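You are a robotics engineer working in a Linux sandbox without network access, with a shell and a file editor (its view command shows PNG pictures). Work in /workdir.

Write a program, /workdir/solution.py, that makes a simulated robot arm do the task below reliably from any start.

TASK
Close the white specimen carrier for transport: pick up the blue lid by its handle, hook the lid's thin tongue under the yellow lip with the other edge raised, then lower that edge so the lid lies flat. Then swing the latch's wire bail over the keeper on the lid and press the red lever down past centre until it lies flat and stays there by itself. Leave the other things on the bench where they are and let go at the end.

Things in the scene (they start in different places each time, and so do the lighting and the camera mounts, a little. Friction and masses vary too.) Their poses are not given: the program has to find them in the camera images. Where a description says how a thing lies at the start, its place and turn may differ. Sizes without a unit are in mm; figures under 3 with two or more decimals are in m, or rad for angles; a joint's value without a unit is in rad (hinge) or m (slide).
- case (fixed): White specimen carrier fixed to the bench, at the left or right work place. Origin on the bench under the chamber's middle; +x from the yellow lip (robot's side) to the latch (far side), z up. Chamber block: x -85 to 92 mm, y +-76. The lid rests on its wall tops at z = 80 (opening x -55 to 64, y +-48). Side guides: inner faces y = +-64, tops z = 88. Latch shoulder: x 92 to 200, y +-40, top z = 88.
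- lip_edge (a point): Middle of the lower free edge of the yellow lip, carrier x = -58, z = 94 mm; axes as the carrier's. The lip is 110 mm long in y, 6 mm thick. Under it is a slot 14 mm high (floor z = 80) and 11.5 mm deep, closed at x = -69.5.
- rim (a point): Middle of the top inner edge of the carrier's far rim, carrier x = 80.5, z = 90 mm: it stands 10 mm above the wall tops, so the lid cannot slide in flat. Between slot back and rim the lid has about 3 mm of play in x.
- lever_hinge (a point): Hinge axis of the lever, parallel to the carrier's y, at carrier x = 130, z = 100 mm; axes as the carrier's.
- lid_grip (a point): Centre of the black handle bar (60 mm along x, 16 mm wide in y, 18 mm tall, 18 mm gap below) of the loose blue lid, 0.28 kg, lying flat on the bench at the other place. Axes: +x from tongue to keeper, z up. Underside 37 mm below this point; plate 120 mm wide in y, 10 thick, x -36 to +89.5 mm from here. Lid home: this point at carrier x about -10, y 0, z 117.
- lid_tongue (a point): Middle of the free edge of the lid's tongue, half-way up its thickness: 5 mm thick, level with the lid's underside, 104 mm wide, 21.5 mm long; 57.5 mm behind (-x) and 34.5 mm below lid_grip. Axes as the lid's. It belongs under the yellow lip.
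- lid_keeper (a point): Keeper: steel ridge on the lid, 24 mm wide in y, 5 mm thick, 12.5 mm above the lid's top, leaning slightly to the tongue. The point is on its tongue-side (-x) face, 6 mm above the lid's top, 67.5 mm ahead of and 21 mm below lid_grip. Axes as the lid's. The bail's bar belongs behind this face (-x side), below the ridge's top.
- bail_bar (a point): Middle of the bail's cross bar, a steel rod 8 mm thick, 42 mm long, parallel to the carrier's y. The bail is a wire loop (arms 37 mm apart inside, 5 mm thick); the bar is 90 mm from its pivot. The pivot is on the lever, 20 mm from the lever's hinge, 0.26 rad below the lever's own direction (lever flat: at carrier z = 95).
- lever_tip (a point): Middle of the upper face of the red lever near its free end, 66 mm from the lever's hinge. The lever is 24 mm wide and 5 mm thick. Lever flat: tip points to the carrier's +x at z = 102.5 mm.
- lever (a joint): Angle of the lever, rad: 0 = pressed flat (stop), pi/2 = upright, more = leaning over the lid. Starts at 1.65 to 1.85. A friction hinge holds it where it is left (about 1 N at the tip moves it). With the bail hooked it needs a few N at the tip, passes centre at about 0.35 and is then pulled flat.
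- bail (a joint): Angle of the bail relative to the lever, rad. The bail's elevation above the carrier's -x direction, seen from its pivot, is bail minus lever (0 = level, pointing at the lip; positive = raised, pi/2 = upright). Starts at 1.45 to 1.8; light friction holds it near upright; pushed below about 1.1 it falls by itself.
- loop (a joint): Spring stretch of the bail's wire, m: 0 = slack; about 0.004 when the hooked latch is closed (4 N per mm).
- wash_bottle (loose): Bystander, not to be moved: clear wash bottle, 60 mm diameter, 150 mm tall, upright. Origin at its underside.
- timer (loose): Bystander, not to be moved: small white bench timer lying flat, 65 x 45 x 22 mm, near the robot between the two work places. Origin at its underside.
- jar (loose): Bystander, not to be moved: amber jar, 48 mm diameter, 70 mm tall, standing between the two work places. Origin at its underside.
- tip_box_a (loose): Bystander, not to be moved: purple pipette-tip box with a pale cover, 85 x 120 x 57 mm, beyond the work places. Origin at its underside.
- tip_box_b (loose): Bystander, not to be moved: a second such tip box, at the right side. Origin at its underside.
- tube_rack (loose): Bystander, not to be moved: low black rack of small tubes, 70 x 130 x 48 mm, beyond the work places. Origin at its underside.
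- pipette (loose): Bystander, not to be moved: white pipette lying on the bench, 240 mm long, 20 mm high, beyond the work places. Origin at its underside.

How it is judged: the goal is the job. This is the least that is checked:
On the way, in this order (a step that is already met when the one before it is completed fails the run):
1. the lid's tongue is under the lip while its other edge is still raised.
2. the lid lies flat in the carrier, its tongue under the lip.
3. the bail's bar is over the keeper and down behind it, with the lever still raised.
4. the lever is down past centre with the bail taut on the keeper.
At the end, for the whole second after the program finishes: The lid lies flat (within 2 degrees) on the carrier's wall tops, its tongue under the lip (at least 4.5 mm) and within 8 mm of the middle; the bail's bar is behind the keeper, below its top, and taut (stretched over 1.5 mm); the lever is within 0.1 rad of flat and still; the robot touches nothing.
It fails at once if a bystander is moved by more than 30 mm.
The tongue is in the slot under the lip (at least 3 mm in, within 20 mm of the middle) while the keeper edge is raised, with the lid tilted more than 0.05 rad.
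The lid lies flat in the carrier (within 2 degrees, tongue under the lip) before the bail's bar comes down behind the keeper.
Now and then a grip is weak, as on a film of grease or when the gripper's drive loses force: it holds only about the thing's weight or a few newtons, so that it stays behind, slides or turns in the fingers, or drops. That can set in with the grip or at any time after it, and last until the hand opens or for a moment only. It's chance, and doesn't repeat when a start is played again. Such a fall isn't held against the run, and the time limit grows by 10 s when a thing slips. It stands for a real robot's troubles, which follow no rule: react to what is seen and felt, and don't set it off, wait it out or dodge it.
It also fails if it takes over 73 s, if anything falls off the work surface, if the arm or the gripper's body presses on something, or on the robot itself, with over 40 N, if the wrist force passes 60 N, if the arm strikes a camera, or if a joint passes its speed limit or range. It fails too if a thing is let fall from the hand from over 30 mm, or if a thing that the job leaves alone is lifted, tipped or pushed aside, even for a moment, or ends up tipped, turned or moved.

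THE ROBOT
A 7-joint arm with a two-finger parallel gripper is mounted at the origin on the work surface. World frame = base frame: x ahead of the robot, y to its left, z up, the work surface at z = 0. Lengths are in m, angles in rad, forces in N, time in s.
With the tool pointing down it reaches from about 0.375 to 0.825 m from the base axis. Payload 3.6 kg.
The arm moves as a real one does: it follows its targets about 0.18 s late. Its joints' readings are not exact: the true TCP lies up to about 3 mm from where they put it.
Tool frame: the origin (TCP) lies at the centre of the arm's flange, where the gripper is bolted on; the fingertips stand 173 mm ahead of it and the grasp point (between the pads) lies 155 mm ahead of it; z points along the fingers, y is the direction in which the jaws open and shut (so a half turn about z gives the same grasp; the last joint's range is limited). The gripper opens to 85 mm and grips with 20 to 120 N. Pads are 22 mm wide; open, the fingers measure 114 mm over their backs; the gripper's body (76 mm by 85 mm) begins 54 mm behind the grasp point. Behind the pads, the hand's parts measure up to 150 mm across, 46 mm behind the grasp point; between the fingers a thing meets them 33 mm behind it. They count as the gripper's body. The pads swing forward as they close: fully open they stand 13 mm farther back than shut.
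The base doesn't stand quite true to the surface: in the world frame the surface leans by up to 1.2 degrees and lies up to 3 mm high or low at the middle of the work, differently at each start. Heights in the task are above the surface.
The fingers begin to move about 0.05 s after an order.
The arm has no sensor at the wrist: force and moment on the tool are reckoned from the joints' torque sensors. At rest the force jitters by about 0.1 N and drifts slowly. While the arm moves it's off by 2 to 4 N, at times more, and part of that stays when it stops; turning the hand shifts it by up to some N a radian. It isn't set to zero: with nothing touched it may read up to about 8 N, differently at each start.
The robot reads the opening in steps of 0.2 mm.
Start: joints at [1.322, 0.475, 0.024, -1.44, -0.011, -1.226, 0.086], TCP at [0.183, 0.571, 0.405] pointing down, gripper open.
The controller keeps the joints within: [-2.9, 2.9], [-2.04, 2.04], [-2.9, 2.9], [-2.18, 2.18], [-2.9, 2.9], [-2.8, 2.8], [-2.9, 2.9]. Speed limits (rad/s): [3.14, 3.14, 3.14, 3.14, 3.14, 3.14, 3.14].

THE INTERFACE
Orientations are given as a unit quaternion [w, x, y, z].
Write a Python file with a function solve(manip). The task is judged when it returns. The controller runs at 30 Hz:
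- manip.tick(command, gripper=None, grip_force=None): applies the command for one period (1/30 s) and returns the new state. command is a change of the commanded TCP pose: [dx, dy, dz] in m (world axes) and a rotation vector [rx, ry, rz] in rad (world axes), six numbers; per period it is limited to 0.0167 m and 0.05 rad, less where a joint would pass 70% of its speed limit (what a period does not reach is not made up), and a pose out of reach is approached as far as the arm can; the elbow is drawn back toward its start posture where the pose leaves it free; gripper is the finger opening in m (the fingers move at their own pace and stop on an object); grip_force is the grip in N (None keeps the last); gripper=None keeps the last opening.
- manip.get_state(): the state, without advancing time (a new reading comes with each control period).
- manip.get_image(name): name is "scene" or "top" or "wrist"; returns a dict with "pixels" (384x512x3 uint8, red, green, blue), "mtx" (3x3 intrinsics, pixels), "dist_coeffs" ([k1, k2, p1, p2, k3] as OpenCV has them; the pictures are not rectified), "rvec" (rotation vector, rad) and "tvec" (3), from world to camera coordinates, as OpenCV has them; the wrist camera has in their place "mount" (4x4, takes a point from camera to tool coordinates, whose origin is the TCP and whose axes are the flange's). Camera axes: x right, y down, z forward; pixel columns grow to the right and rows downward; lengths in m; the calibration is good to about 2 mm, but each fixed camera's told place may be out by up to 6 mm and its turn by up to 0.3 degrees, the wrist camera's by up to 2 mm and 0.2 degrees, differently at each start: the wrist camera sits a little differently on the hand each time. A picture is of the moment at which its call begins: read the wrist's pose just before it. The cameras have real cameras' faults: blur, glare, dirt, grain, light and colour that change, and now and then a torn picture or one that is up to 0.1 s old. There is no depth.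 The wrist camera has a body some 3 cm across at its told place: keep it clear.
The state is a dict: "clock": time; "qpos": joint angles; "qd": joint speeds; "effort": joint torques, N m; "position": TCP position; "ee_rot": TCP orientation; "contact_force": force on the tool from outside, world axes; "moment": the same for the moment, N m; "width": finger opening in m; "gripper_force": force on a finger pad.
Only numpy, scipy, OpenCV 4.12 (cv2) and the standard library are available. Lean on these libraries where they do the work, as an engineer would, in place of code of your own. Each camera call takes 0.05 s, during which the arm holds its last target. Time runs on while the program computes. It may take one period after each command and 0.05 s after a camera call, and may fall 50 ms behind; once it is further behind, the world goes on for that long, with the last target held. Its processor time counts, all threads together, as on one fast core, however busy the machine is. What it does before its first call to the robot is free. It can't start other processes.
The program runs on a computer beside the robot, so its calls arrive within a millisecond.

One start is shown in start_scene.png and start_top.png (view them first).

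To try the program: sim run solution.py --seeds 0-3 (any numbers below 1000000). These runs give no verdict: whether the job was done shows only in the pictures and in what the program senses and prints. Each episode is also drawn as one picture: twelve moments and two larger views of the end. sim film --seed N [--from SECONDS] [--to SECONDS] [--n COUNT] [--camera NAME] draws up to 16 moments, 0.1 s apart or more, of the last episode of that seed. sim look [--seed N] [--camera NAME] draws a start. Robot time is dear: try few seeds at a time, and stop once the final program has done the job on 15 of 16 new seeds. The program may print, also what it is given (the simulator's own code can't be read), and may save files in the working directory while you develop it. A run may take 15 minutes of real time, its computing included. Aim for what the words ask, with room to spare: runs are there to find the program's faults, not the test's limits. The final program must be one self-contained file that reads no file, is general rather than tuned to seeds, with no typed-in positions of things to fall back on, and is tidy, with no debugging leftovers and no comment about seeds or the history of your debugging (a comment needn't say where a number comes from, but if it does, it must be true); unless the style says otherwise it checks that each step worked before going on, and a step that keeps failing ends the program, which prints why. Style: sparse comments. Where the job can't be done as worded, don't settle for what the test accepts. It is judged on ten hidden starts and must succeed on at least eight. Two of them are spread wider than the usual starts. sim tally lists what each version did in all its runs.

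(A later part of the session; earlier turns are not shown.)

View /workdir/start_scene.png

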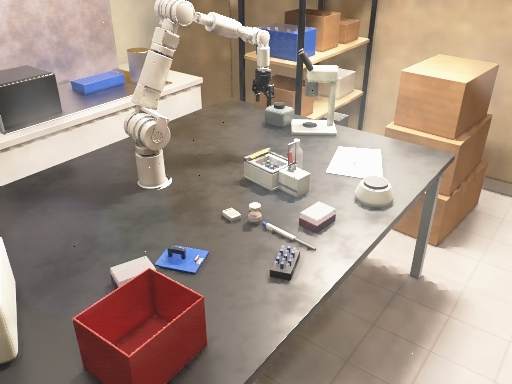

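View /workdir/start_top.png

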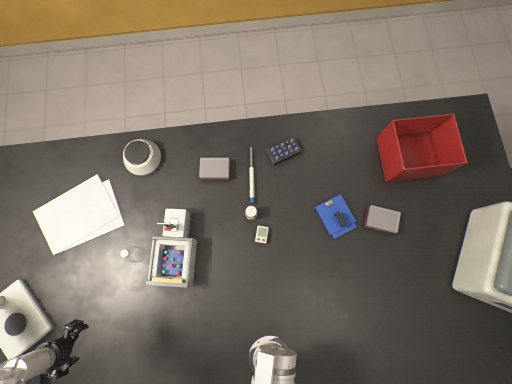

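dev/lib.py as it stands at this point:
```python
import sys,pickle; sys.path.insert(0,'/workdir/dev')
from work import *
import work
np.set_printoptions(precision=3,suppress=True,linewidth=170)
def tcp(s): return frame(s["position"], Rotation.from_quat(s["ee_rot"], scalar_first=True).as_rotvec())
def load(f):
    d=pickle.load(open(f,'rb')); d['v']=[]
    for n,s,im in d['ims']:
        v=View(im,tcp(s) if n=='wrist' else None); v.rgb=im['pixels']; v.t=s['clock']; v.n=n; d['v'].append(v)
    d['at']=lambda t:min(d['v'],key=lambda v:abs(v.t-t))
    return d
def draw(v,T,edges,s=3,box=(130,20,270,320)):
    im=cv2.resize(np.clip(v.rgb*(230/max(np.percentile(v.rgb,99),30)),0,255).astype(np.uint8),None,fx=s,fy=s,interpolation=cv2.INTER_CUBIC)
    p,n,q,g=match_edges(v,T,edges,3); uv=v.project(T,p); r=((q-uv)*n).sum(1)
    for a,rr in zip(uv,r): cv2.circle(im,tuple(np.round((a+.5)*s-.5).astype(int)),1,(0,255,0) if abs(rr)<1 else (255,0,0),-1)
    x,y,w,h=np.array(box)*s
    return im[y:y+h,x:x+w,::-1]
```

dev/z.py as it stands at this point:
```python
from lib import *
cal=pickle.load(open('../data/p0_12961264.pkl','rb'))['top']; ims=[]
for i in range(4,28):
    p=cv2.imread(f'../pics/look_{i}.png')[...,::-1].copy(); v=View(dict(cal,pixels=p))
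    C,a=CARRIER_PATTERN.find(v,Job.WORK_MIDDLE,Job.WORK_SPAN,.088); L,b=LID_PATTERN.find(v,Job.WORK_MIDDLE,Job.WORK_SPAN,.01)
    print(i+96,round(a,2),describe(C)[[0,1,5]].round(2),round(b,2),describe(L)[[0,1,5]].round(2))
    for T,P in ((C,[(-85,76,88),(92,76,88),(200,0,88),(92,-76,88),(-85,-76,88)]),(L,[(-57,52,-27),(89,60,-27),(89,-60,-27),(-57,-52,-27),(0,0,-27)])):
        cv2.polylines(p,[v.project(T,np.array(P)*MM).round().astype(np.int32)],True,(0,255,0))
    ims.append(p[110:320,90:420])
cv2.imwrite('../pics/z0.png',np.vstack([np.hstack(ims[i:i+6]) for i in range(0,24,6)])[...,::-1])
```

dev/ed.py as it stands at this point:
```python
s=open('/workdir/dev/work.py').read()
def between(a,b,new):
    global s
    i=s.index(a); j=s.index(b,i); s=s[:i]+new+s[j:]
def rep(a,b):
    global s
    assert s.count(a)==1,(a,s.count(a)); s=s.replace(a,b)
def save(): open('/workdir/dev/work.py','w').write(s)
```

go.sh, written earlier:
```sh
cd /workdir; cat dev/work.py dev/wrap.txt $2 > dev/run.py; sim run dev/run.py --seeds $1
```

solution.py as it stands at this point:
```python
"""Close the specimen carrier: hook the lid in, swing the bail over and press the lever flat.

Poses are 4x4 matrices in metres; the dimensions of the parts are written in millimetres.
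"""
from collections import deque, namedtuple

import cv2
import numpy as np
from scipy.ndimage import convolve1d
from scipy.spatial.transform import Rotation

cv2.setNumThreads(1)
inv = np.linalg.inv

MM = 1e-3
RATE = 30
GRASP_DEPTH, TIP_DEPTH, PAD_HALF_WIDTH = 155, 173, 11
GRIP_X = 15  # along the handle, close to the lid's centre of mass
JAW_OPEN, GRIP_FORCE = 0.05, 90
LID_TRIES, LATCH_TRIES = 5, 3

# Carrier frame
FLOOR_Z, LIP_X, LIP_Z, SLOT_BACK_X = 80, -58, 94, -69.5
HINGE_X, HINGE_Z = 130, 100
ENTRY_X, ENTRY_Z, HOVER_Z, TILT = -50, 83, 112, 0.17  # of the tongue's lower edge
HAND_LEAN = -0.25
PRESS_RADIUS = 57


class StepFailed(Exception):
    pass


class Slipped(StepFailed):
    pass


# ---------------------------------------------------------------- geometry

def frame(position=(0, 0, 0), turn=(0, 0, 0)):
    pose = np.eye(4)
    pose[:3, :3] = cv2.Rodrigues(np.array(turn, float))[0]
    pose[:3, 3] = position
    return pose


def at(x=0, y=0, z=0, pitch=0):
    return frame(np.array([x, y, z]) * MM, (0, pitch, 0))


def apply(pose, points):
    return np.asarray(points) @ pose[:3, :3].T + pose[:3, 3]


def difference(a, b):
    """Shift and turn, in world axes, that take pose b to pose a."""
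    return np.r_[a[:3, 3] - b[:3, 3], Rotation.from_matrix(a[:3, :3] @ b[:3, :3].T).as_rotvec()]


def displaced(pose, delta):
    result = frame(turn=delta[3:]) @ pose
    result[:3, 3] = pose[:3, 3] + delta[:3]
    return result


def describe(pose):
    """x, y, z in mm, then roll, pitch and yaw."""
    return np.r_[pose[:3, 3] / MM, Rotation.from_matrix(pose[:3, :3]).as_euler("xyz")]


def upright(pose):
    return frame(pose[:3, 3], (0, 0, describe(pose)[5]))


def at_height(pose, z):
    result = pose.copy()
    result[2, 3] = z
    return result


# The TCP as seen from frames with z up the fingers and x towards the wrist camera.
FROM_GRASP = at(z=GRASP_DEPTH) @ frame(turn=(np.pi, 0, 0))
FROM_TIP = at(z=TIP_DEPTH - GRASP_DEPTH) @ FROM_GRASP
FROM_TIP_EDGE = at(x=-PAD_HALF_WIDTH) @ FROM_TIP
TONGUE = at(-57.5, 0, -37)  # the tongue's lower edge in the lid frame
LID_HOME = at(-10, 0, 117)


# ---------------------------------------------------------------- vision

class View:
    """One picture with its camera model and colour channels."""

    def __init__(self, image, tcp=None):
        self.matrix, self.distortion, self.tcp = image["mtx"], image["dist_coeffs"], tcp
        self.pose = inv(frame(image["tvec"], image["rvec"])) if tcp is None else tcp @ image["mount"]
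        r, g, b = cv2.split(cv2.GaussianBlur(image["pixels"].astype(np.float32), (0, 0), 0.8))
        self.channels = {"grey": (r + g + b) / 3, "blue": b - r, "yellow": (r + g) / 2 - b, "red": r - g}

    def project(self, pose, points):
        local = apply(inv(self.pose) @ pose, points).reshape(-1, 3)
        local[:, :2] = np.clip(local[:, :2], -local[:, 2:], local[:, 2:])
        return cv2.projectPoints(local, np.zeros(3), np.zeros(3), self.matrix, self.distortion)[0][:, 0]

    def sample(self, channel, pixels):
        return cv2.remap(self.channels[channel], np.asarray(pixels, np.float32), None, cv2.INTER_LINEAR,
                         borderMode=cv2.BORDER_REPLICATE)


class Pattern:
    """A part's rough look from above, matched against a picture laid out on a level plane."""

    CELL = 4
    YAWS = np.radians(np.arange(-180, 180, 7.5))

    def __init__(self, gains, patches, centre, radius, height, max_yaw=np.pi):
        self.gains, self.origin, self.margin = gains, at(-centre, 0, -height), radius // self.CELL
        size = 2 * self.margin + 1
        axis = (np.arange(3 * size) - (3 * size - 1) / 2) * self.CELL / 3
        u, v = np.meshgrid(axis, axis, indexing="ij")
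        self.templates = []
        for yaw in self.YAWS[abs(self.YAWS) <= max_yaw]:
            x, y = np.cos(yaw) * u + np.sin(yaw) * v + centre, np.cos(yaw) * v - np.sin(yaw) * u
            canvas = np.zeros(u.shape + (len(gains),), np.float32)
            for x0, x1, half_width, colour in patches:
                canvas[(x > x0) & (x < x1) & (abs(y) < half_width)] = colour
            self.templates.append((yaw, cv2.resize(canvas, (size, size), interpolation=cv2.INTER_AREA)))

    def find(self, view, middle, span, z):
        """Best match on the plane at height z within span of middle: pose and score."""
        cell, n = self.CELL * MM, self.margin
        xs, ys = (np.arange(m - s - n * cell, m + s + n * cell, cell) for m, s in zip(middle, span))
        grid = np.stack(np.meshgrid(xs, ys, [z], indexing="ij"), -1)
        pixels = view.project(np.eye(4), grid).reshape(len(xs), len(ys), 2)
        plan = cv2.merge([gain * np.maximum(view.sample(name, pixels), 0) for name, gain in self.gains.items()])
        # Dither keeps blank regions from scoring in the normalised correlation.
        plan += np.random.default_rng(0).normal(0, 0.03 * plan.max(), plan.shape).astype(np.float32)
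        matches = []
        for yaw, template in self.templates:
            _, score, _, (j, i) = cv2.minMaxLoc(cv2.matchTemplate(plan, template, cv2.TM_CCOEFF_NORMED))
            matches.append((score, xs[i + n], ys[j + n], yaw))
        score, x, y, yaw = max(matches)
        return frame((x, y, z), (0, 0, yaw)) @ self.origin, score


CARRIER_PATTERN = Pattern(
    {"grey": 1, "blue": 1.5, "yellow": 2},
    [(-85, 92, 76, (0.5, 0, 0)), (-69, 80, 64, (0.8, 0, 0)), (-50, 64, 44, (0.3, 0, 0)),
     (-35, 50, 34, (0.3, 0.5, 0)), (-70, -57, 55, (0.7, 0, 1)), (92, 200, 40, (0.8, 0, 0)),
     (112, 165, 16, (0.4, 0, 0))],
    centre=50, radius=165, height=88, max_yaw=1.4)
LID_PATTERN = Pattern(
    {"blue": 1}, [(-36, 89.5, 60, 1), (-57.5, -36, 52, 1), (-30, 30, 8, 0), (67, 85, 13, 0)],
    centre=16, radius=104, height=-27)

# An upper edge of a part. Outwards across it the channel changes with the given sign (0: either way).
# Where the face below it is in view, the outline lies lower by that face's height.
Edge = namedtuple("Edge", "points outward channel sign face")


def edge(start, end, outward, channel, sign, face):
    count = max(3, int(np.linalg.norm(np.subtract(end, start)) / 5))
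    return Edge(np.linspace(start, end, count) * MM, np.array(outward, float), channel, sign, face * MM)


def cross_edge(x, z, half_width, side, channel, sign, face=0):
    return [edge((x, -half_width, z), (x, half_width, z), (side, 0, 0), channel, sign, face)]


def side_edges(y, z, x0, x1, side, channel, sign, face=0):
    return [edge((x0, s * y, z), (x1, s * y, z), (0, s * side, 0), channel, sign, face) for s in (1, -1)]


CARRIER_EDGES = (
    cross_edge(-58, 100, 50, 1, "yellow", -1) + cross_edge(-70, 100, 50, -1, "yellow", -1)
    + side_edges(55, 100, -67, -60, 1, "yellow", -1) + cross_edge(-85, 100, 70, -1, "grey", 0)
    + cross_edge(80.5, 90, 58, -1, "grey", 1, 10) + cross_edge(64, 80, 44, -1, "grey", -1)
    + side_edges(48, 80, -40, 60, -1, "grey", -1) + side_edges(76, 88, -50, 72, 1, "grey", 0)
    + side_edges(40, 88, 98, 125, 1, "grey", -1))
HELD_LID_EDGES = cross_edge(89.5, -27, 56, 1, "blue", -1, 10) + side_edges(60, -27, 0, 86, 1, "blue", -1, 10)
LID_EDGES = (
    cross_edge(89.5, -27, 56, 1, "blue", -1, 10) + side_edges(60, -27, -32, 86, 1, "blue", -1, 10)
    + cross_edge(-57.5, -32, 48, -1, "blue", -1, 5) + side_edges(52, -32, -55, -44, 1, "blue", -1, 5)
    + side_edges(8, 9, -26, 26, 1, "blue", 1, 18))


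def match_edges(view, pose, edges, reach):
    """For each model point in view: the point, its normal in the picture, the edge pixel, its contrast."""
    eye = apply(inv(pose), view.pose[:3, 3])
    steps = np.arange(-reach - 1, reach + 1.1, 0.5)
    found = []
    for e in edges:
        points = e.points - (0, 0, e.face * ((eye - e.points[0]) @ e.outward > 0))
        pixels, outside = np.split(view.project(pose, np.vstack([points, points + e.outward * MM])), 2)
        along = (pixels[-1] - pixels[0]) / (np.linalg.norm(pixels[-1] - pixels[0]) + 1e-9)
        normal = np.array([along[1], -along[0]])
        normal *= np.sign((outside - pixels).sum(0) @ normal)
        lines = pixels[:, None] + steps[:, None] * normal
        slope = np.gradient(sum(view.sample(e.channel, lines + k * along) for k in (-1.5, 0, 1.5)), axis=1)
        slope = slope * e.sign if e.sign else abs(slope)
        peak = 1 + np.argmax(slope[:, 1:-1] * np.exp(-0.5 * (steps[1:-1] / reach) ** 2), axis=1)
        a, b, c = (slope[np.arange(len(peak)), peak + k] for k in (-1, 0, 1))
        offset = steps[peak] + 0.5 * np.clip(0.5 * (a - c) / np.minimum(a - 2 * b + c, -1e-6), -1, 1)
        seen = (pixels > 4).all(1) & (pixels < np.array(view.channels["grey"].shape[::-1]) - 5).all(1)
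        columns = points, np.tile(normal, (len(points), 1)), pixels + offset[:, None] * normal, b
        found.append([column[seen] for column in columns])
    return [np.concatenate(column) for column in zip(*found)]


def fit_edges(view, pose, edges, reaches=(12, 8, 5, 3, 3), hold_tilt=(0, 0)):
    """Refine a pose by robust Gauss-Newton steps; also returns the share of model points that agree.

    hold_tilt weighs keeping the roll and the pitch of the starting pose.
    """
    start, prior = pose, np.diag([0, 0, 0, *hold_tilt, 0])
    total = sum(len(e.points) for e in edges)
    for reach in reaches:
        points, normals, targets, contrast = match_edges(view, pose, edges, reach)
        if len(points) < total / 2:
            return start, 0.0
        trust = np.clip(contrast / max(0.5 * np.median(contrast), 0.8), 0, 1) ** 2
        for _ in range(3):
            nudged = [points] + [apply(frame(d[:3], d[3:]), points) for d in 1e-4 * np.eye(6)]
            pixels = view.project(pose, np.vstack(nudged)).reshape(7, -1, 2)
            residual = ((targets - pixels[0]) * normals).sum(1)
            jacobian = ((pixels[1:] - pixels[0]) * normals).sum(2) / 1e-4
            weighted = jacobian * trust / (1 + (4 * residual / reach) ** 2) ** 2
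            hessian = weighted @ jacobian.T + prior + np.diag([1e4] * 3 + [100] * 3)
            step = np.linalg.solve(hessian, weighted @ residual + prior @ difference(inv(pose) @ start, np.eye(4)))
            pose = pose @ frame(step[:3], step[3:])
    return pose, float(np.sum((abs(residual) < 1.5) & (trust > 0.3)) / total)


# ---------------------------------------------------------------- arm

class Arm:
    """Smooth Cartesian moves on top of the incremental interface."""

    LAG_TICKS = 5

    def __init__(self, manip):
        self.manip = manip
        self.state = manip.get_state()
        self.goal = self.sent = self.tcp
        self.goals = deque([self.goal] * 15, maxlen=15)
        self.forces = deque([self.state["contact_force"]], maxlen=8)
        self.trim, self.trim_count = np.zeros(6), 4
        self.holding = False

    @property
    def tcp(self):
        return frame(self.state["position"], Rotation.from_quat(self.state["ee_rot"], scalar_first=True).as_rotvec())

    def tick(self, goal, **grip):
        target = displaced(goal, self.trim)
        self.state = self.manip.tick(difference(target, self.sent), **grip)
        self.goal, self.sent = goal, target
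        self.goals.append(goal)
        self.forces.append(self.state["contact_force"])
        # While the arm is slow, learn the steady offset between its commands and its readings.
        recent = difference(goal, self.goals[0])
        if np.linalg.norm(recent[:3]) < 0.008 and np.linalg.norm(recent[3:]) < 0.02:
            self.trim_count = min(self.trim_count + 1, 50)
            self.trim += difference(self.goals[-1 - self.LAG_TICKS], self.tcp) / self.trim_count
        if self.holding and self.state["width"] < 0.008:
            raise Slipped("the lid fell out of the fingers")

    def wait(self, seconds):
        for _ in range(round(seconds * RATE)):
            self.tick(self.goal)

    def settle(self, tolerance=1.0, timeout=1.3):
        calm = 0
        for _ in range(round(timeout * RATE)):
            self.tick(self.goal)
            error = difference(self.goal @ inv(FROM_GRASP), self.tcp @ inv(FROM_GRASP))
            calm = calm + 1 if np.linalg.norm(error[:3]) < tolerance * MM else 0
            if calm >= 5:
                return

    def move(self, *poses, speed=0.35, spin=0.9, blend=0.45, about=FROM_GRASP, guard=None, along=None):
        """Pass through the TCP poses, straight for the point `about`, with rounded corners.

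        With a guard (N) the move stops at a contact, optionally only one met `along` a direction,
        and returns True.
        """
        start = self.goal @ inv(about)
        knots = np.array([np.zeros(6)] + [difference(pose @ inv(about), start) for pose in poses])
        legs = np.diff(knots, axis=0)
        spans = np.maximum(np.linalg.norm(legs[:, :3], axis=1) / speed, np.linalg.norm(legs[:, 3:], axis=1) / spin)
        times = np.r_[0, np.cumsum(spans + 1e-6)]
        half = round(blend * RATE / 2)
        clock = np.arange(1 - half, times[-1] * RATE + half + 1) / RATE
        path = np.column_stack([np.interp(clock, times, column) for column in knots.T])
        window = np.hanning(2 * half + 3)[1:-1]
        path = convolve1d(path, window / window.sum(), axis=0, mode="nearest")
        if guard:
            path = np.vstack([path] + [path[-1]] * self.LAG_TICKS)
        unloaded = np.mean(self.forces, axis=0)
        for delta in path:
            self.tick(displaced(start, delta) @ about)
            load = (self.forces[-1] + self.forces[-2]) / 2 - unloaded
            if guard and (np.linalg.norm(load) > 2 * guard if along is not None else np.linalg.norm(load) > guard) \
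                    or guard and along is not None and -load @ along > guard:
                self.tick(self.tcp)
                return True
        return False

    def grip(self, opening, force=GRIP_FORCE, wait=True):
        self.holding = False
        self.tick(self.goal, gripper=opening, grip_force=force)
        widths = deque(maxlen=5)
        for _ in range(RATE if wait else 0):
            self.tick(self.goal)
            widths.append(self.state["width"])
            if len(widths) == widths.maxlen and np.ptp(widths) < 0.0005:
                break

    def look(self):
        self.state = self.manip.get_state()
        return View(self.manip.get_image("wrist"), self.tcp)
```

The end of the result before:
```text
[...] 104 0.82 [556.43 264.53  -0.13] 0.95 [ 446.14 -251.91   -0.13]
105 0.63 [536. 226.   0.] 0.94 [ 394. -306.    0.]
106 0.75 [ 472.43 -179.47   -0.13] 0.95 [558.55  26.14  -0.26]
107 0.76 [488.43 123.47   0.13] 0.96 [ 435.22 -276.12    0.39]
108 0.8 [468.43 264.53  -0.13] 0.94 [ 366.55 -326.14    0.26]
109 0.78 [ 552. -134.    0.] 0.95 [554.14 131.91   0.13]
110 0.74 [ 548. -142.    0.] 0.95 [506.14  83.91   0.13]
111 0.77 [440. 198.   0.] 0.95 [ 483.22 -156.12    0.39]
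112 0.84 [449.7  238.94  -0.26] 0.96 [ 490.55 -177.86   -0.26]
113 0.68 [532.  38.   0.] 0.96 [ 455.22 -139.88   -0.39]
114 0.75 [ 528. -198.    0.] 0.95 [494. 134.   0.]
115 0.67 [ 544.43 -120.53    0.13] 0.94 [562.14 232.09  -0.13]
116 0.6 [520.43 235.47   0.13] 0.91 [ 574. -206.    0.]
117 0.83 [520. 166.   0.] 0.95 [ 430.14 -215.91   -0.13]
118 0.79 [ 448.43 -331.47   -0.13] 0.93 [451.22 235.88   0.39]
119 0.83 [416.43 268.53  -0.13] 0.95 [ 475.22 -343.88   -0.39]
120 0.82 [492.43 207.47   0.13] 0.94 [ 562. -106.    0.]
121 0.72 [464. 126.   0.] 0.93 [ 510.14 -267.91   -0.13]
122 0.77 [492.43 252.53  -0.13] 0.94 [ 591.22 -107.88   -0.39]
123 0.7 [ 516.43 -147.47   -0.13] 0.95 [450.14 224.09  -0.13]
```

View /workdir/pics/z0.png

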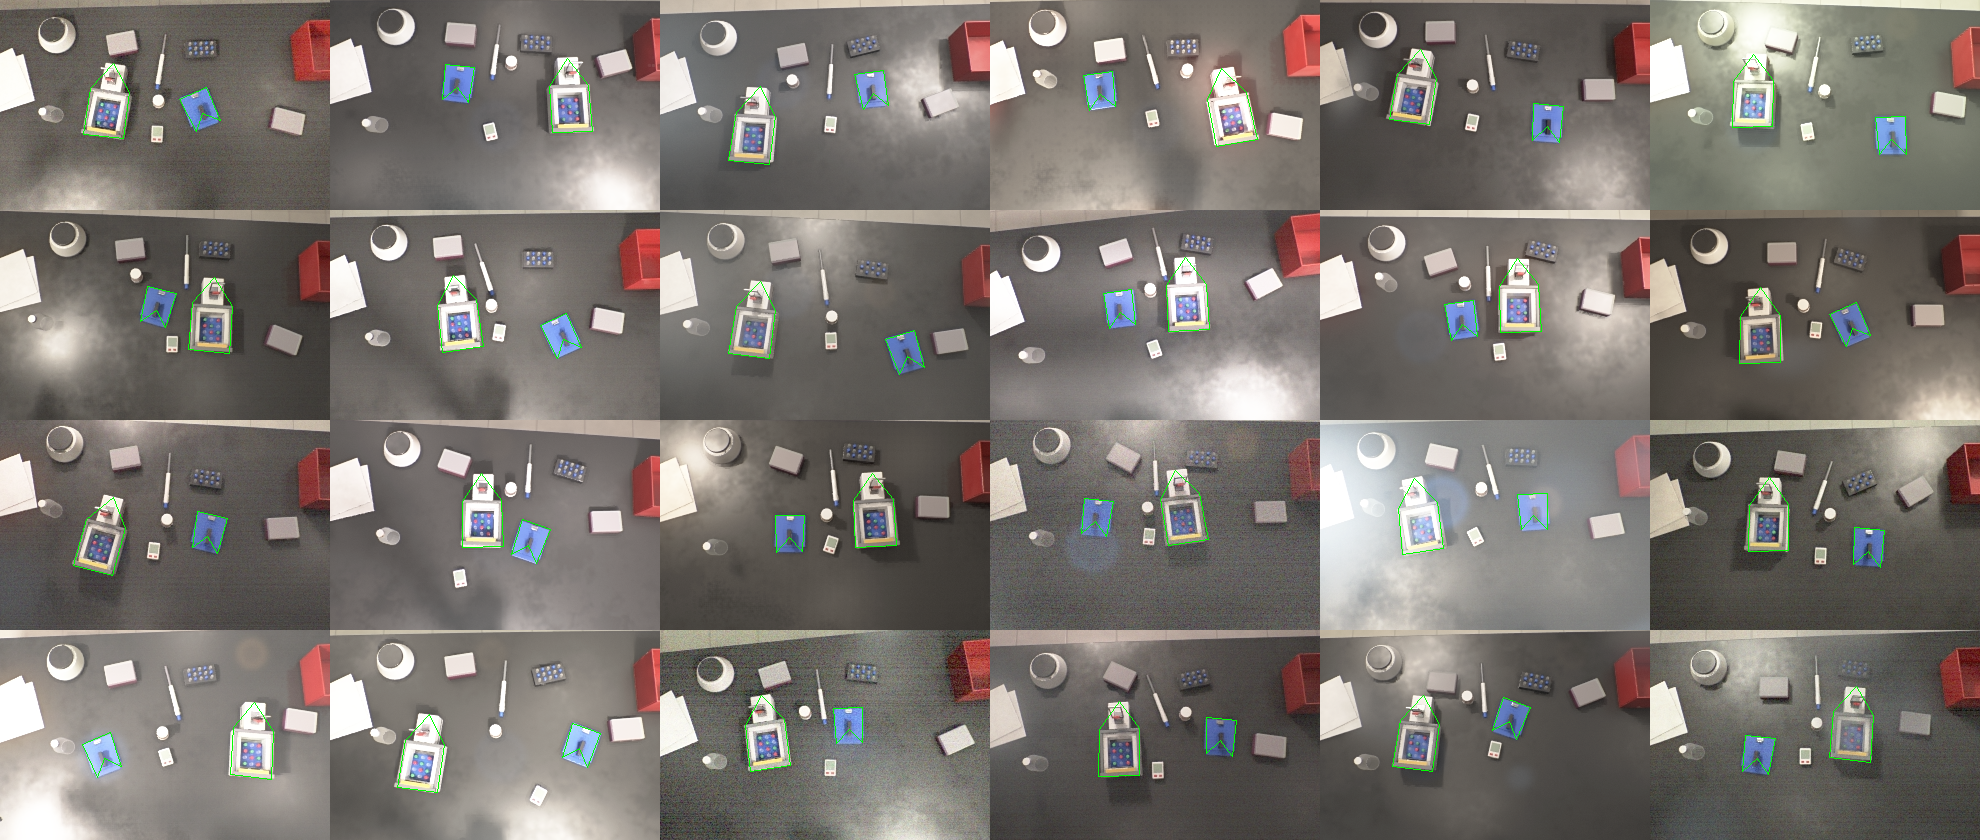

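```bash
cd /workdir; cat > dev/fault.txt <<'E'
_F={'n':0}
def FAULT(r,k):
    j=r.job
    if j.arm.holding and _F['n']==0 and j.arm.least_grip==0 and j.held is not None:
        t=j.tongue()
        if t[2]>100 and abs(t[1])<YDROP: _F['n']=1; DBG('INJECT',t,0)
    if 0<_F['n']<9:
        _F['n']+=1
        return dict(gripper=.024 if _F['n']<9 else 0.)
    return k
E
sed -i "s/if a\[0\]!='fit' or a\[2\]<.75/if a[0] not in('fit','hold','spot') or (a[0]=='fit' and a[2]<.75) or (a[0]=='hold' and abs(a[1][4])>.03)/" dev/wrap.txt
bash dev/go.sh 113,116,106
for p in "100 220" "104 110" "111 30"; do set -- $p; (cat dev/fault.txt; echo "YDROP=$2") > dev/f2.txt; bash dev/go.sh $1 dev/f2.txt; done
```

```text
seed 113: ran (44.24 s, 0.17 s of it while the program computed)
  peaks (forces smoothed over 0.04 s; joint_speed as a share of its limit): {'wrist_N': 16.94, 'joint_speed': 0.25}
  printed:
    /workdir/data/r_214018747.pkl
       5.3 seat [ -64.595 -188.2    -78.282   -0.008    0.019   -0.308] [-77.607 -79.939]
     10.0 s  the lid is caught
       13.0 seat [ -67.028 -187.423  -78.116   -0.006    0.023   -0.313] [-77.296 -80.128]
       23.2 feel True [-50.797   0.335  80.737   0.002  -0.152  -0.003]
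       26.2 feel True [-68.563   0.201  82.906   0.003  -0.208  -0.004]
       28.2 lower False [-68.995  -0.191  83.1    -0.     -0.003   0.   ]
       29.0 down [-67.115   0.208  80.015   0.     -0.005   0.001]
       31.1 seat [ 0.282 -0.306 -0.071 -0.     0.004  0.003] [ 0.067 -0.412]
       35.3 bail 17.5 1.74
       42.9 lever False 186.4856009283028 104.01419134000683 7.25 0.09
     42.9 s  done
seed 116: ran (37.61 s, 0.17 s of it while the program computed)
  peaks (forces smoothed over 0.04 s; joint_speed as a share of its limit): {'wrist_N': 14.31, 'joint_speed': 0.26}
  printed:
    /workdir/data/r_214018735.pkl
       5.5 seat [ -16.87  -439.735  -78.038   -0.006    0.012   -0.143] [-77.614 -79.082]
       16.5 feel True [-50.993   0.558  80.596   0.001  -0.152  -0.003]
       19.7 feel True [-68.091  -0.854  82.984   0.005  -0.21   -0.007]
       21.6 lower False [-68.436  -0.01   83.135   0.     -0.003   0.   ]
       22.2 down [-68.328   0.219  81.704   0.     -0.      0.001]
       24.5 seat [-0.31   0.385  2.034 -0.     0.003 -0.001] [2.159 1.723]
       28.8 bail 15.5 1.77
       36.3 lever False 185.98465729967216 106.69810057067993 6.5 0.12
     36.3 s  done
seed 106: ran (37.89 s, 0.16 s of it while the program computed)
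  peaks (forces smoothed over 0.04 s; joint_speed as a share of its limit): {'wrist_N': 12.06, 'joint_speed': 0.39}
  printed:
    /workdir/data/r_214018875.pkl
       6.1 seat [ 78.826 222.668 -75.302   0.016   0.004  -0.233] [-75.167 -75.626]
       17.1 feel True [-51.155  -0.476  79.571  -0.     -0.152  -0.004]
       20.2 feel True [-69.397  -1.166  81.877  -0.002  -0.207  -0.004]
       22.1 lower False [-70.192  -0.894  82.077  -0.001  -0.002  -0.001]
       22.7 down [-70.156  -0.841  81.073   0.      0.      0.003]
       24.7 seat [-2.251 -0.233 -0.013 -0.    -0.008  0.007] [-0.287  0.672]
       28.9 bail 13.25 1.71
       36.6 lever False 186.04313669847681 106.24097871782462 6.75 0.15
     36.5 s  done
seed 106 drawn, picture: /workdir/pics/film_15_106.png
seed 113 drawn, picture: /workdir/pics/film_15_113.png
seed 116 drawn, picture: /workdir/pics/film_15_116.png
3 run
seed 100: stopped at 16.29 s: the force at the wrist passed 60 N (16.29 s, 0.12 s of it while the program computed)
  peaks (forces smoothed over 0.04 s; joint_speed as a share of its limit): {'wrist_N': 62.63, 'joint_speed': 0.48}
  printed:
    /workdir/data/r_214064337.pkl
       5.5 seat [  83.471 -368.175  -77.083    0.004    0.009    0.512] [-76.771 -77.856]
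       12.4 INJECT [ -48.18  -212.782  117.403   -0.003   -0.003    0.132] 0
     12.8 s  the lid fell out of the fingers
       15.0 seat [  -8.658 -146.049 -101.41    -0.346   -0.07     0.013] [-102.259  -93.521]
seed 100 drawn, picture: /workdir/pics/film_16_100.png
1 run
seed 104: ran (48.69 s, 0.12 s of it while the program computed)
  peaks (forces smoothed over 0.04 s; joint_speed as a share of its limit): {'wrist_N': 14.48, 'joint_speed': 0.31}
  printed:
    /workdir/data/r_214080463.pkl
       6.7 seat [  -6.454 -535.127  -79.439    0.002    0.016    0.08 ] [-78.844 -80.905]
       14.3 INJECT [ -72.028 -102.586  117.325   -0.001   -0.059    0.003] 0
     14.7 s  the lid fell out of the fingers
       17.1 seat [  0.734 -30.987  15.078  -0.015   0.109  -0.083] [19.167  5.485]
       27.0 feel True [-50.686   0.362  79.842   0.002  -0.154  -0.002]
       30.3 feel False [-67.909  -1.974  82.407   0.004  -0.206  -0.004]
       32.2 lower False [-68.712   0.37   82.446  -0.     -0.003   0.002]
       33.0 down [-66.962   0.666  79.952   0.002  -0.003   0.002]
       35.1 seat [ 0.443  0.413 -0.735 -0.     0.005  0.003] [-0.568 -1.15 ]
       39.4 bail 17.5 1.77
       47.4 lever False 186.80134012092603 103.23341436774399 6.0 0.06
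     47.3 s  done
seed 104 drawn, picture: /workdir/pics/film_17_104.png
1 run
seed 111: ran (53.37 s, 0.13 s of it while the program computed)
  peaks (forces smoothed over 0.04 s; joint_speed as a share of its limit): {'wrist_N': 15.57, 'joint_speed': 0.45}
  printed:
    /workdir/data/r_214126163.pkl
       5.4 seat [  31.695 -363.316  -73.588   -0.006    0.011    0.314] [-73.206 -74.53 ]
       12.7 INJECT [-61.362 -25.971 114.92   -0.001  -0.14    0.011] 0
     13.1 s  the lid fell out of the fingers
       15.5 seat [10.825 -3.015  4.938 -0.013 -0.07   0.016] [ 2.502 11.229]
     19.1 s  the grip has gone weak
       21.5 seat [11.154 -2.604  4.955 -0.012 -0.073  0.02 ] [ 2.401 11.563]
       32.4 feel True [-51.059  -0.311  80.72    0.     -0.146  -0.001]
       35.4 feel True [-67.64    0.86   82.254   0.003  -0.211  -0.002]
       37.3 lower False [-68.532  -0.308  82.739  -0.001  -0.001   0.   ]
       38.1 down [-67.45    0.326  81.032   0.     -0.001   0.001]
       40.3 seat [-0.137 -0.054  0.096  0.    -0.003  0.001] [-0.003  0.344]
       44.5 bail 15.0 1.68
       52.1 lever False 186.42550193281082 104.88559322156301 6.75 0.06
     52.0 s  done
seed 111 drawn, picture: /workdir/pics/film_18_111.png
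1 run
```

```bash
cd /workdir/dev; cat > z.py <<'E'
from lib import *
def tr(f,a,b,k=2):
    d=load(f); C=d['C']; print(f)
    for s,g in d['log'][::k]:
        if a<s['clock']<b: 
            A=inv(FROM_GRASP); print(round(s['clock'],2),describe(inv(C)@g@A)[:3].round(1),describe(inv(C)@tcp(s)@A).round(2),(s['contact_force']@C[:3,:3]).round(1),round(s['width']*1e3,1),round(s['gripper_force'],1))
    return d
d=tr('../data/r_214018747.pkl',9.2,10.3); e=tr('../data/r_214064337.pkl',15.6,17)
print([(round(t,2),a) for t,a in e['ev'] if t>13])
v=e['at'](14.9); T=[a[1] for t,a in e['ev'] if a[0]=='fit'][-1]
T=frame(T[:3]*MM,Rotation.from_euler('xyz',T[3:]).as_rotvec())
cv2.imwrite('../pics/z0.png',draw(v,T,LID_EDGES,3,(0,0,512,384)))
E
python3 z.py
```

View /workdir/pics/z0.png

View /workdir/pics/film_16_100.png

```text
../data/r_214018747.pkl
9.21 [ -60.9 -193.5   38.1] [ -61.02 -194.26   38.2    -0.01    0.01   -0.31] [ 0.9 -1.6 13.7] 14.6 91.0
9.38 [ -60.9 -193.5   38.1] [ -61.03 -194.25   38.18   -0.01    0.01   -0.31] [ 0.8 -1.8 15.8] 14.6 91.4
9.44 [ -60.9 -193.5   38.3] [ -61.03 -194.25   38.18   -0.01    0.01   -0.31] [ 0.5 -1.4 16.4] 14.6 91.4
9.51 [ -60.9 -193.5   39.3] [ -61.03 -194.25   38.17   -0.01    0.01   -0.31] [ 0.7 -1.3 17.2] 14.6 91.5
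9.57 [ -60.9 -193.5   41.6] [ -61.02 -194.25   38.19   -0.01    0.01   -0.31] [ 0.8 -1.7 13.1] 14.6 91.1
9.64 [ -60.9 -193.4   44.8] [ -60.98 -194.2    38.38   -0.01    0.01   -0.31] [-0.  -1.9  1.8] 14.6 89.2
9.71 [ -60.9 -193.4   48.1] [ -61.8  -193.75   39.53   -0.01    0.01   -0.31] [-0.6 -1.  -3.9] 14.6 88.6
9.78 [ -60.9 -193.4   50.9] [ -62.68 -193.57   42.11   -0.01    0.02   -0.31] [ 0.  -2.8 -5.4] 14.6 88.6
9.84 [ -60.9 -193.4   52.6] [ -63.2  -193.46   45.08   -0.01    0.02   -0.31] [ 0.3 -1.8 -3.5] 14.6 88.6
9.91 [ -60.9 -193.4   53.1] [ -63.58 -193.34   47.74   -0.01    0.02   -0.31] [ 1.  -0.2 -5.2] 14.6 88.6
9.97 [ -60.9 -193.4   53.1] [ -63.2  -193.43   49.9    -0.01    0.01   -0.31] [ 1.3 -2.9 -3.2] 14.6 88.6
10.04 [ -63.5 -193.4   48.9] [ -62.41 -193.72   50.79   -0.01    0.01   -0.31] [ 0.9 -2.9 -2.9] 14.6 88.6
10.11 [ -63.5 -193.4   48.9] [ -62.49 -193.86   50.77   -0.01    0.01   -0.31] [-0.3 -1.6 -3.1] 14.6 88.1
10.18 [ -63.5 -193.4   48.9] [ -62.44 -193.95   50.71   -0.01    0.01   -0.31] [-0.1 -2.  -4. ] 15.3 39.4
10.24 [ -63.5 -193.4   48.9] [ -62.27 -194.01   50.67   -0.01    0.01   -0.31] [-0.3 -1.8 -4.3] 15.3 34.6
../data/r_214064337.pkl
15.66 [-23.7 -69.3 185.7] [-21.4  -56.99 210.28  -0.08  -0.02   0.  ] [ 0.8 -1.  -1.9] 50.0 0.0
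15.72 [-24.3 -75.4 173.8] [-22.05 -62.65 198.83  -0.1   -0.02   0.  ] [ 1.2 -0.8 -0.4] 50.0 0.0
15.79 [-25.  -81.5 162. ] [-22.65 -68.45 187.21  -0.12  -0.03   0.  ] [ 0.5  0.4 -0.5] 50.0 0.0
15.86 [-25.6 -87.6 150.2] [-23.23 -74.37 175.46  -0.15  -0.03   0.  ] [-0.3 -1.1 -1.4] 50.0 0.0
15.93 [-26.2 -93.7 138.3] [-23.81 -80.35 163.64  -0.18  -0.04   0.  ] [ 0.4 -1.  -1.1] 50.0 0.0
15.99 [-26.8 -99.8 126.5] [-24.39 -86.36 151.8   -0.2   -0.04   0.  ] [-0.4 -0.9 -1.2] 50.0 0.0
16.06 [ -27.4 -105.8  114.8] [-24.98 -92.38 139.93  -0.23  -0.05   0.01] [ 0.3 -1.6 -0.3] 50.0 0.0
16.12 [ -27.9 -111.2  104.2] [-25.59 -98.33 128.19  -0.25  -0.05   0.01] [ 1.  -0.7 -1. ] 50.0 0.0
16.19 [ -28.4 -115.6   95.6] [ -26.25 -104.03  116.96   -0.28   -0.06    0.01] [-0.2 -1.5 -0.7] 50.0 0.0
16.26 [ -28.7 -118.6   89.8] [ -26.22 -107.93  107.75   -0.3    -0.06    0.02] [-14.9  22.   74.1] 50.0 43.8
[(14.94, ('fit', array([442.364,  75.888,  14.679,  -0.346,  -0.068,  -0.169]), 0.8543689320388349)), (15.03, ('fit', array([442.233,  76.007,  14.777,  -0.347,  -0.068,  -0.17 ]), 0.8543689320388349)), (15.03, ('seat', array([  -8.658, -146.049, -101.41 ,   -0.346,   -0.07 ,    0.013]), array([-102.259,  -93.521])))]
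```

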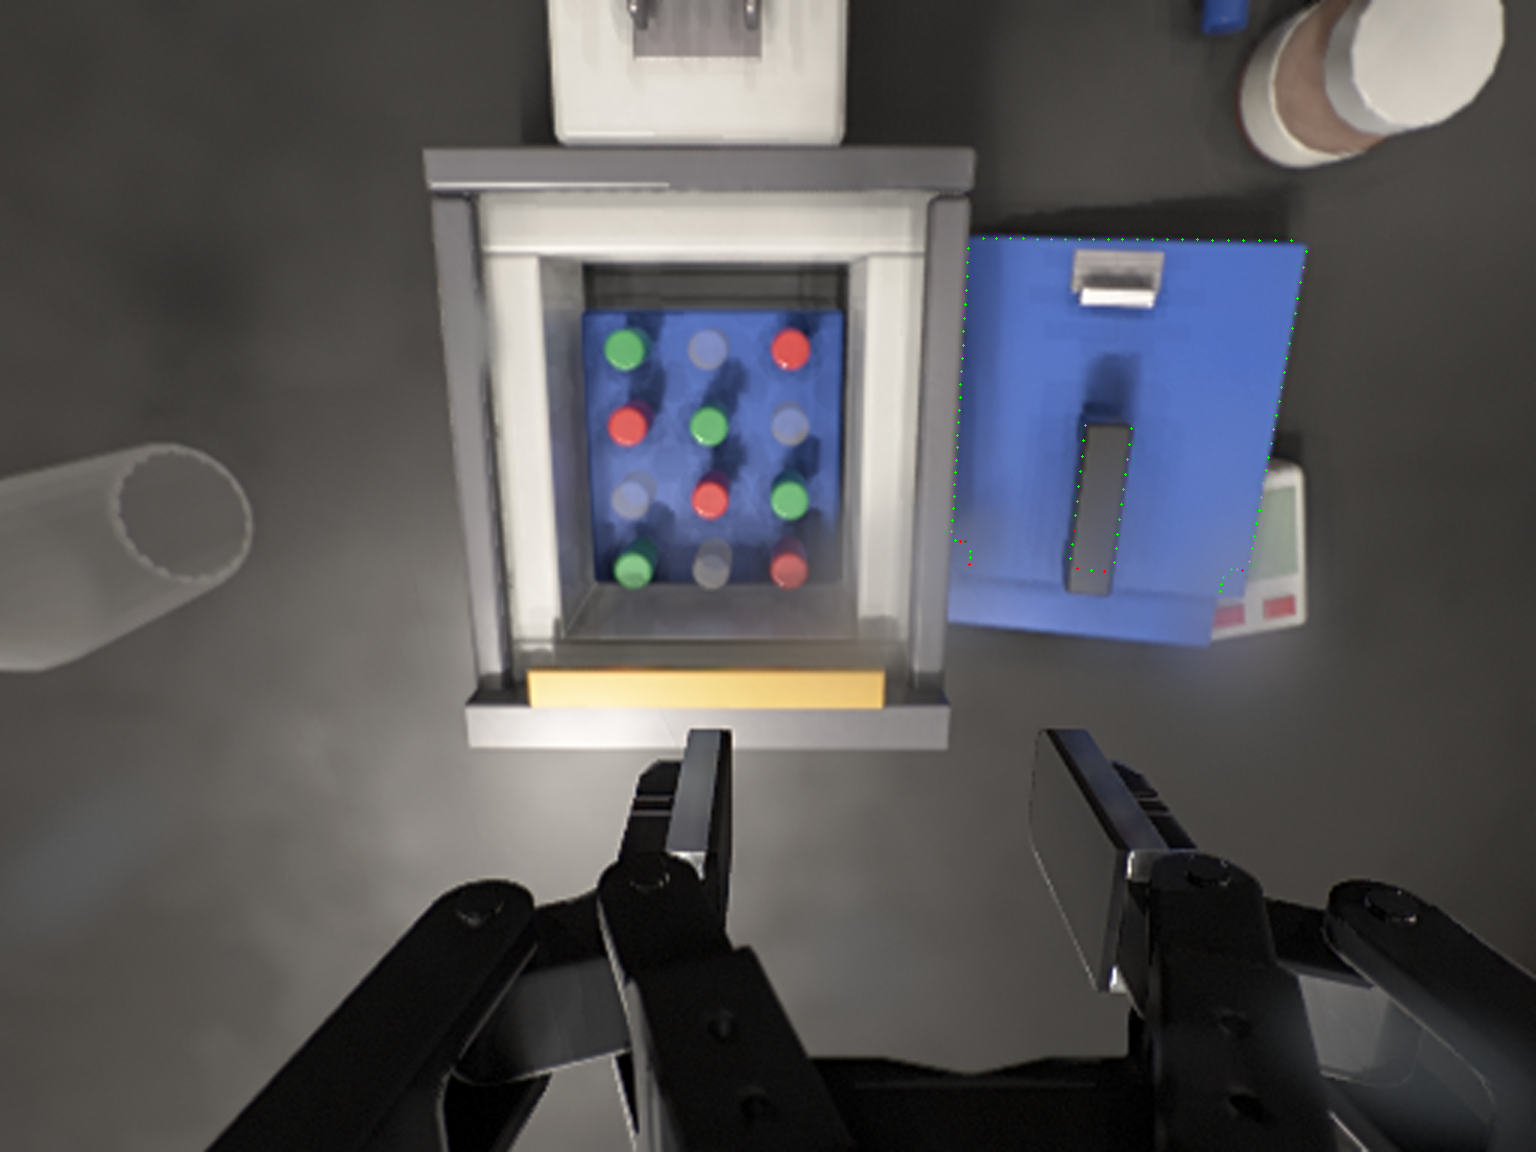

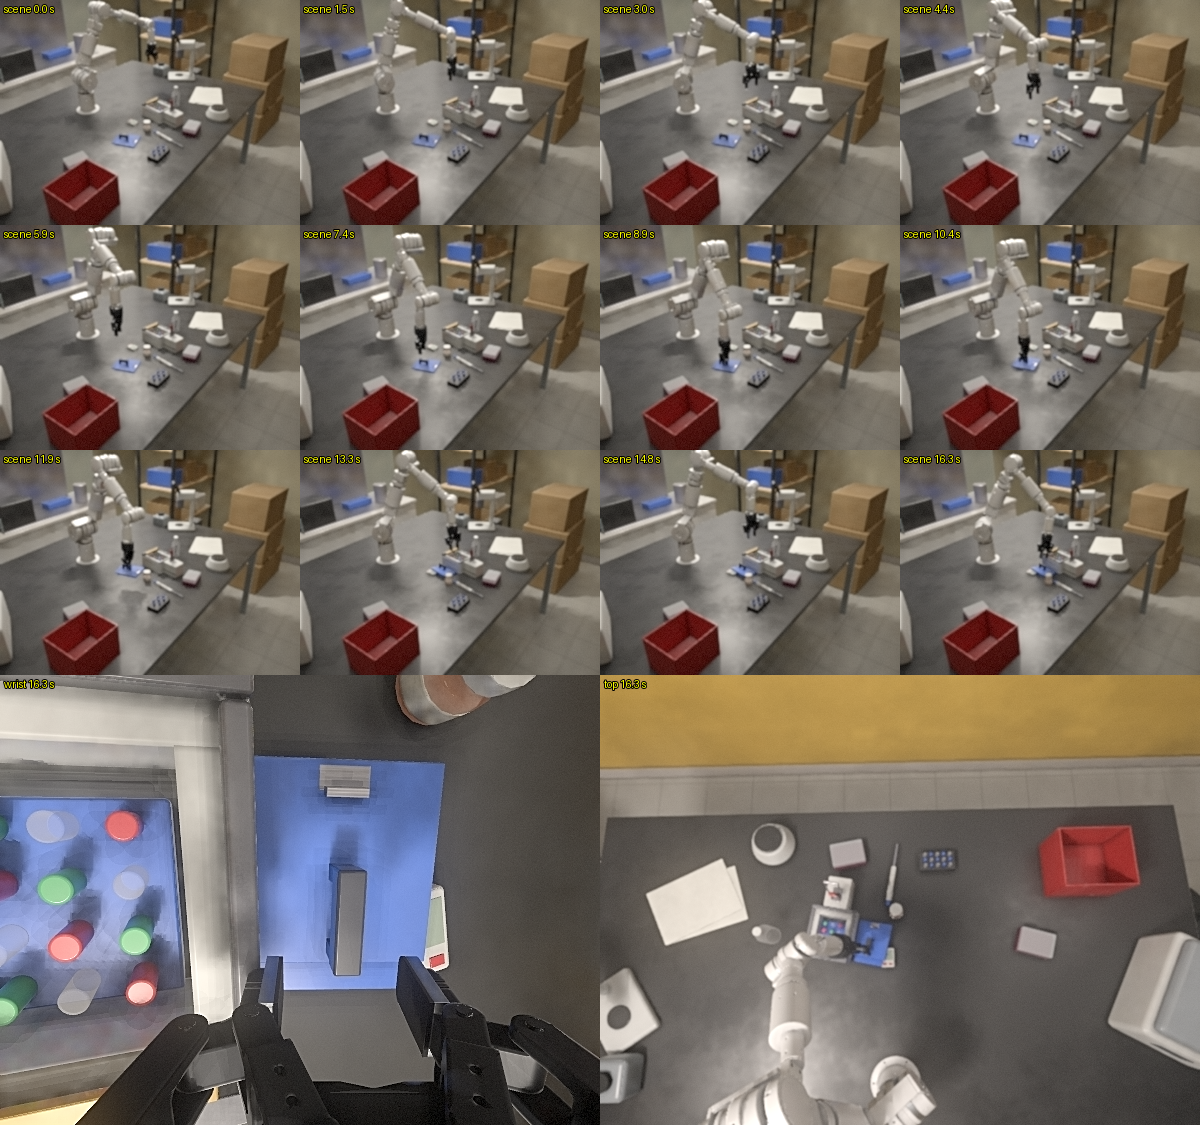

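```bash
cd /workdir/dev; python3 - <<'E'
from ed import *
between('    def survey_lid','    def search_lid','''    def survey_lid(self, near):
        """The lid may lie on the bench, on the carrier or aslant on something."""
        def fit(view):
            best = near, 0.0
            for z in (0.01, 0.095, 0.05):
                rough, _ = LID_PATTERN.find(view, near[:2, 3], (0.15, 0.15), self.carrier[2, 3] + z)
                pose, quality = fit_edges(view, rough, LID_EDGES, (20, 14, 8, 5, 3, 3))
                if quality > best[1] and self.is_above_bench(pose):
                    best = pose, quality
                if best[1] > 0.85:
                    break
            return best

        self.arm.grip(JAW_OPEN, wait=False)
        for _ in range(3):
            self.travel(at_height(upright(near), self.carrier[2, 3] + SURVEY_HEIGHT) @ at(-10, CAMERA_Y) @ FROM_GRASP)
            # Seen from aside, the carrier's wall may hide one of the lid's edges.
            rough, score = LID_PATTERN.find(self.arm.look(), near[:2, 3], (0.17, 0.2), self.carrier[2, 3] + 0.04)
            DBG('rough',self.in_carrier(rough),score)
            if score < 0.45 or np.linalg.norm(rough[:2, 3] - near[:2, 3]) < 0.035:
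                break
            near = rough
        return self.measure(fit, 4, StepFailed("the lid is not in the wrist camera's view"))

    def is_above_bench(self, lid):
        corners = apply(inv(self.carrier) @ lid, grid([-57.5, 89.5], [-60, 60], [-37]))
        return corners[..., 2].min() > -15 * MM

''')
rep("    SURVEY_HEIGHT = 0.245\n","")
rep("near[:2, 3], (0.15, 0.15)","near[:2, 3], (0.07, 0.07)")
rep("at(-30, -18, height)","at(-30, CAMERA_Y, height)")
rep("JAW_OPEN, GRIP_FORCE = 0.05, 90\n","JAW_OPEN, JAW_NARROW, GRIP_FORCE = 0.05, 0.032, 90\nCAMERA_Y = -18  # the hand's offset that puts the wrist camera over a part's middle\nSURVEY_HEIGHT = 0.245\n")
between('    def pick','    def lift','''    def pick(self, lid):
        arm = self.arm
        # Beside the carrier the knuckles only clear its wall with a narrow, shallow grasp.
        x, y, z = self.in_carrier(lid)[:3]
        cramped = z < FLOOR_Z and abs(y) < 170 and -180 < x < 290
        self.opening, height = (JAW_NARROW, 13) if cramped else (JAW_OPEN, 0)
        arm.grip(self.opening, wait=False)
        if arm.move(lid @ at(GRIP_X - 20, 0, 75 + 2 * height) @ FROM_GRASP, speed=0.2, guard=2 * BUMP_FORCE):
            raise StepFailed("the hand met something above the lid")
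        arm.settle(1.5)
        lid = self.measure(lambda view: fit_edges(view, lid, LID_EDGES), 2, StepFailed("lost sight of the lid"))
        grasp = lid @ at(GRIP_X, 0, height) @ FROM_GRASP
        arm.move(grasp @ at(z=-50), grasp @ at(z=-30), speed=0.15, blend=0.3)
        if arm.move(grasp, speed=0.03 if cramped else 0.05, blend=0.3, guard=BUMP_FORCE):
            raise StepFailed("the hand met something on the way to the handle")
        arm.settle()
        arm.grip(0)
        if not 0.011 < arm.state["width"] < 0.019:
            raise StepFailed("the fingers did not close on the handle")
        arm.holding, self.rest = True, grasp
        self.held = inv(grasp) @ lid
        self.measure_hold()
        self.first_held = self.held
        # Closing pads press the lid down; ease that off before feeling for anything else.
        arm.move(at(z=2) @ arm.goal, blend=0.1)
        arm.wait(0.3)

''')
rep('''        self.arm.grip(JAW_OPEN)
''','''        self.arm.grip(self.opening)
''')
rep('''        self.carrier = None
''','''        self.carrier, self.opening = None, JAW_OPEN
''')
between('        _, floor = self.feel','        floor = max','''        for doubt in (3, 4, 4):
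            _, floor = self.feel(ENTRY_X, FLOOR_Z - 4, (0, 0, -1), 0.009)
            if floor < FLOOR_Z + doubt:
                break
        else:
            raise StepFailed("the lid does not go down between the guides")
''')
rep("self.arm.goal @ at(z=-30), speed","self.arm.goal @ at(z=-35), speed")
save()
E
cd ..; for p in "100 220" "110 200" "117 290"; do set -- $p; (cat dev/fault.txt; echo "YDROP=$2") > dev/f2.txt; bash dev/go.sh $1 dev/f2.txt; done
```

```text
seed 100: ran (40.53 s, 0.13 s of it while the program computed)
  peaks (forces smoothed over 0.04 s; joint_speed as a share of its limit): {'wrist_N': 39.22, 'joint_speed': 0.47}
  printed:
    /workdir/data/r_214247641.pkl
       5.5 rough [  75.656 -370.903   66.838   -0.      -0.002    0.575] 0.8847395181655884
       5.7 seat [  83.658 -368.377  -77.103    0.007    0.008    0.512] [-76.8   -77.849]
       13.4 INJECT [ -48.513 -212.584  117.713   -0.003   -0.003    0.13 ] 0
     13.8 s  the lid fell out of the fingers
       16.3 rough [ -14.093 -136.833   66.858    0.001   -0.002   -0.08 ] 0.8564577698707581
       17.6 rough [ -15.549 -136.958   66.855    0.001   -0.002   -0.08 ] 0.8563714027404785
       17.7 seat [  -6.732 -131.867  -66.791   -0.209    0.017   -0.028] [-65.603 -67.684]
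     21.0 s  the hand met something on the way to the handle
       23.4 rough [ -16.467 -133.858   66.856    0.001   -0.002   -0.08 ] 0.8699308037757874
       23.6 seat [  -6.838 -132.108  -65.634   -0.211    0.018   -0.029] [-64.389 -66.631]
     26.8 s  the hand met something on the way to the handle
       29.3 rough [ -16.355 -133.908   66.856    0.001   -0.002   -0.08 ] 0.8696293234825134
       29.4 seat [  -6.88  -132.112  -65.783   -0.211    0.017   -0.029] [-64.565 -66.703]
     32.7 s  the hand met something on the way to the handle
       35.1 rough [ -16.272 -133.934   66.857    0.001   -0.002   -0.08 ] 0.8680436015129089
       35.3 seat [  -6.905 -132.112  -65.836   -0.211    0.016   -0.029] [-64.643 -66.698]
     38.6 s  the hand met something on the way to the handle
     39.2 s  stopped: the lid could not be seated
seed 100 drawn, picture: /workdir/pics/film_19_100.png
1 run
seed 110: ran (57.04 s, 0.14 s of it while the program computed)
  peaks (forces smoothed over 0.04 s; joint_speed as a share of its limit): {'wrist_N': 12.71, 'joint_speed': 0.28}
  printed:
    /workdir/data/r_214287732.pkl
       4.7 rough [-49.704 220.775  66.639  -0.002   0.007   0.124] 0.8744432330131531
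       4.9 seat [-40.673 219.642 -78.775   0.005   0.004   0.159] [-78.633 -79.128]
      9.8 s  the lid is caught
       12.8 rough [-51.104 219.826  66.65   -0.002   0.007   0.124] 0.8688988089561462
       12.9 seat [-42.542 220.511 -78.806   0.006   0.003   0.155] [-78.71  -79.043]
       19.6 INJECT [-98.438 195.305 118.057   0.     -0.006   0.116] 0
     20.0 s  the lid fell out of the fingers
       23.0 rough [-20.614 148.417  66.677  -0.003   0.006  -0.007] 0.8178380131721497
       24.4 rough [-22.588 152.43   66.677  -0.003   0.006  -0.007] 0.872994601726532
       24.5 seat [-16.572 151.414 -70.891  -0.043  -0.111   0.017] [-74.693 -60.772]
       36.2 feel True [-51.02   -0.547  78.39   -0.     -0.154  -0.003]
       39.5 feel False [-69.891  -0.568  81.066  -0.001  -0.207  -0.003]
       41.4 lower False [-70.382   0.072  81.168   0.     -0.002   0.002]
       42.1 down [-69.176  -1.027  79.685  -0.001  -0.003   0.001]
       44.0 seat [-1.316 -0.78  -0.961 -0.    -0.02   0.007] [-1.68   0.845]
       48.2 bail 16.25 1.77
       55.7 lever False 186.32505638380047 105.36150330794194 6.75 0.15
     55.7 s  done
seed 110 drawn, picture: /workdir/pics/film_20_110.png
1 run
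seed 117: ran (57.64 s, 0.14 s of it while the program computed)
  peaks (forces smoothed over 0.04 s; joint_speed as a share of its limit): {'wrist_N': 13.67, 'joint_speed': 0.4}
  printed:
    /workdir/data/r_214338557.pkl
       6.3 rough [ -68.808 -395.678   69.412   -0.006   -0.003   -0.079] 0.8555450439453125
       6.4 seat [ -61.053 -398.007  -81.015    0.008    0.011   -0.032] [-80.634 -81.954]
     11.4 s  the lid is caught
       14.3 rough [ -71.326 -396.214   69.411   -0.006   -0.003   -0.079] 0.8551214337348938
       14.5 seat [ -61.957 -396.644  -81.405    0.007    0.012   -0.037] [-80.958 -82.507]
       21.5 INJECT [-104.077 -288.701  116.651   -0.001   -0.005   -0.021] 0
     21.9 s  the lid fell out of the fingers
       24.2 rough [ -43.811 -217.623   68.315   -0.007    0.       0.314] 0.8822053074836731
       25.8 rough [ -45.048 -221.835   68.34    -0.007    0.       0.314] 0.9125058650970459
       25.9 seat [ -29.668 -223.159  -63.038    0.064    0.173    0.334] [-56.373 -78.006]
       36.9 feel True [-51.106   0.544  80.      0.001  -0.152  -0.001]
       39.9 feel True [-67.662  -1.379  82.869   0.004  -0.203  -0.005]
       41.8 lower False [-68.891   0.971  82.677  -0.     -0.002   0.004]
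       42.7 down [-66.575   0.848  79.771   0.002  -0.004   0.002]
       44.7 seat [ 1.313  0.789 -0.714 -0.    -0.003  0.004] [-0.818 -0.454]
       49.0 bail 17.25 1.77
       56.3 lever False 186.09034625344623 106.51333741418355 7.25 0.09
     56.3 s  done
seed 117 drawn, picture: /workdir/pics/film_21_117.png
1 run
```

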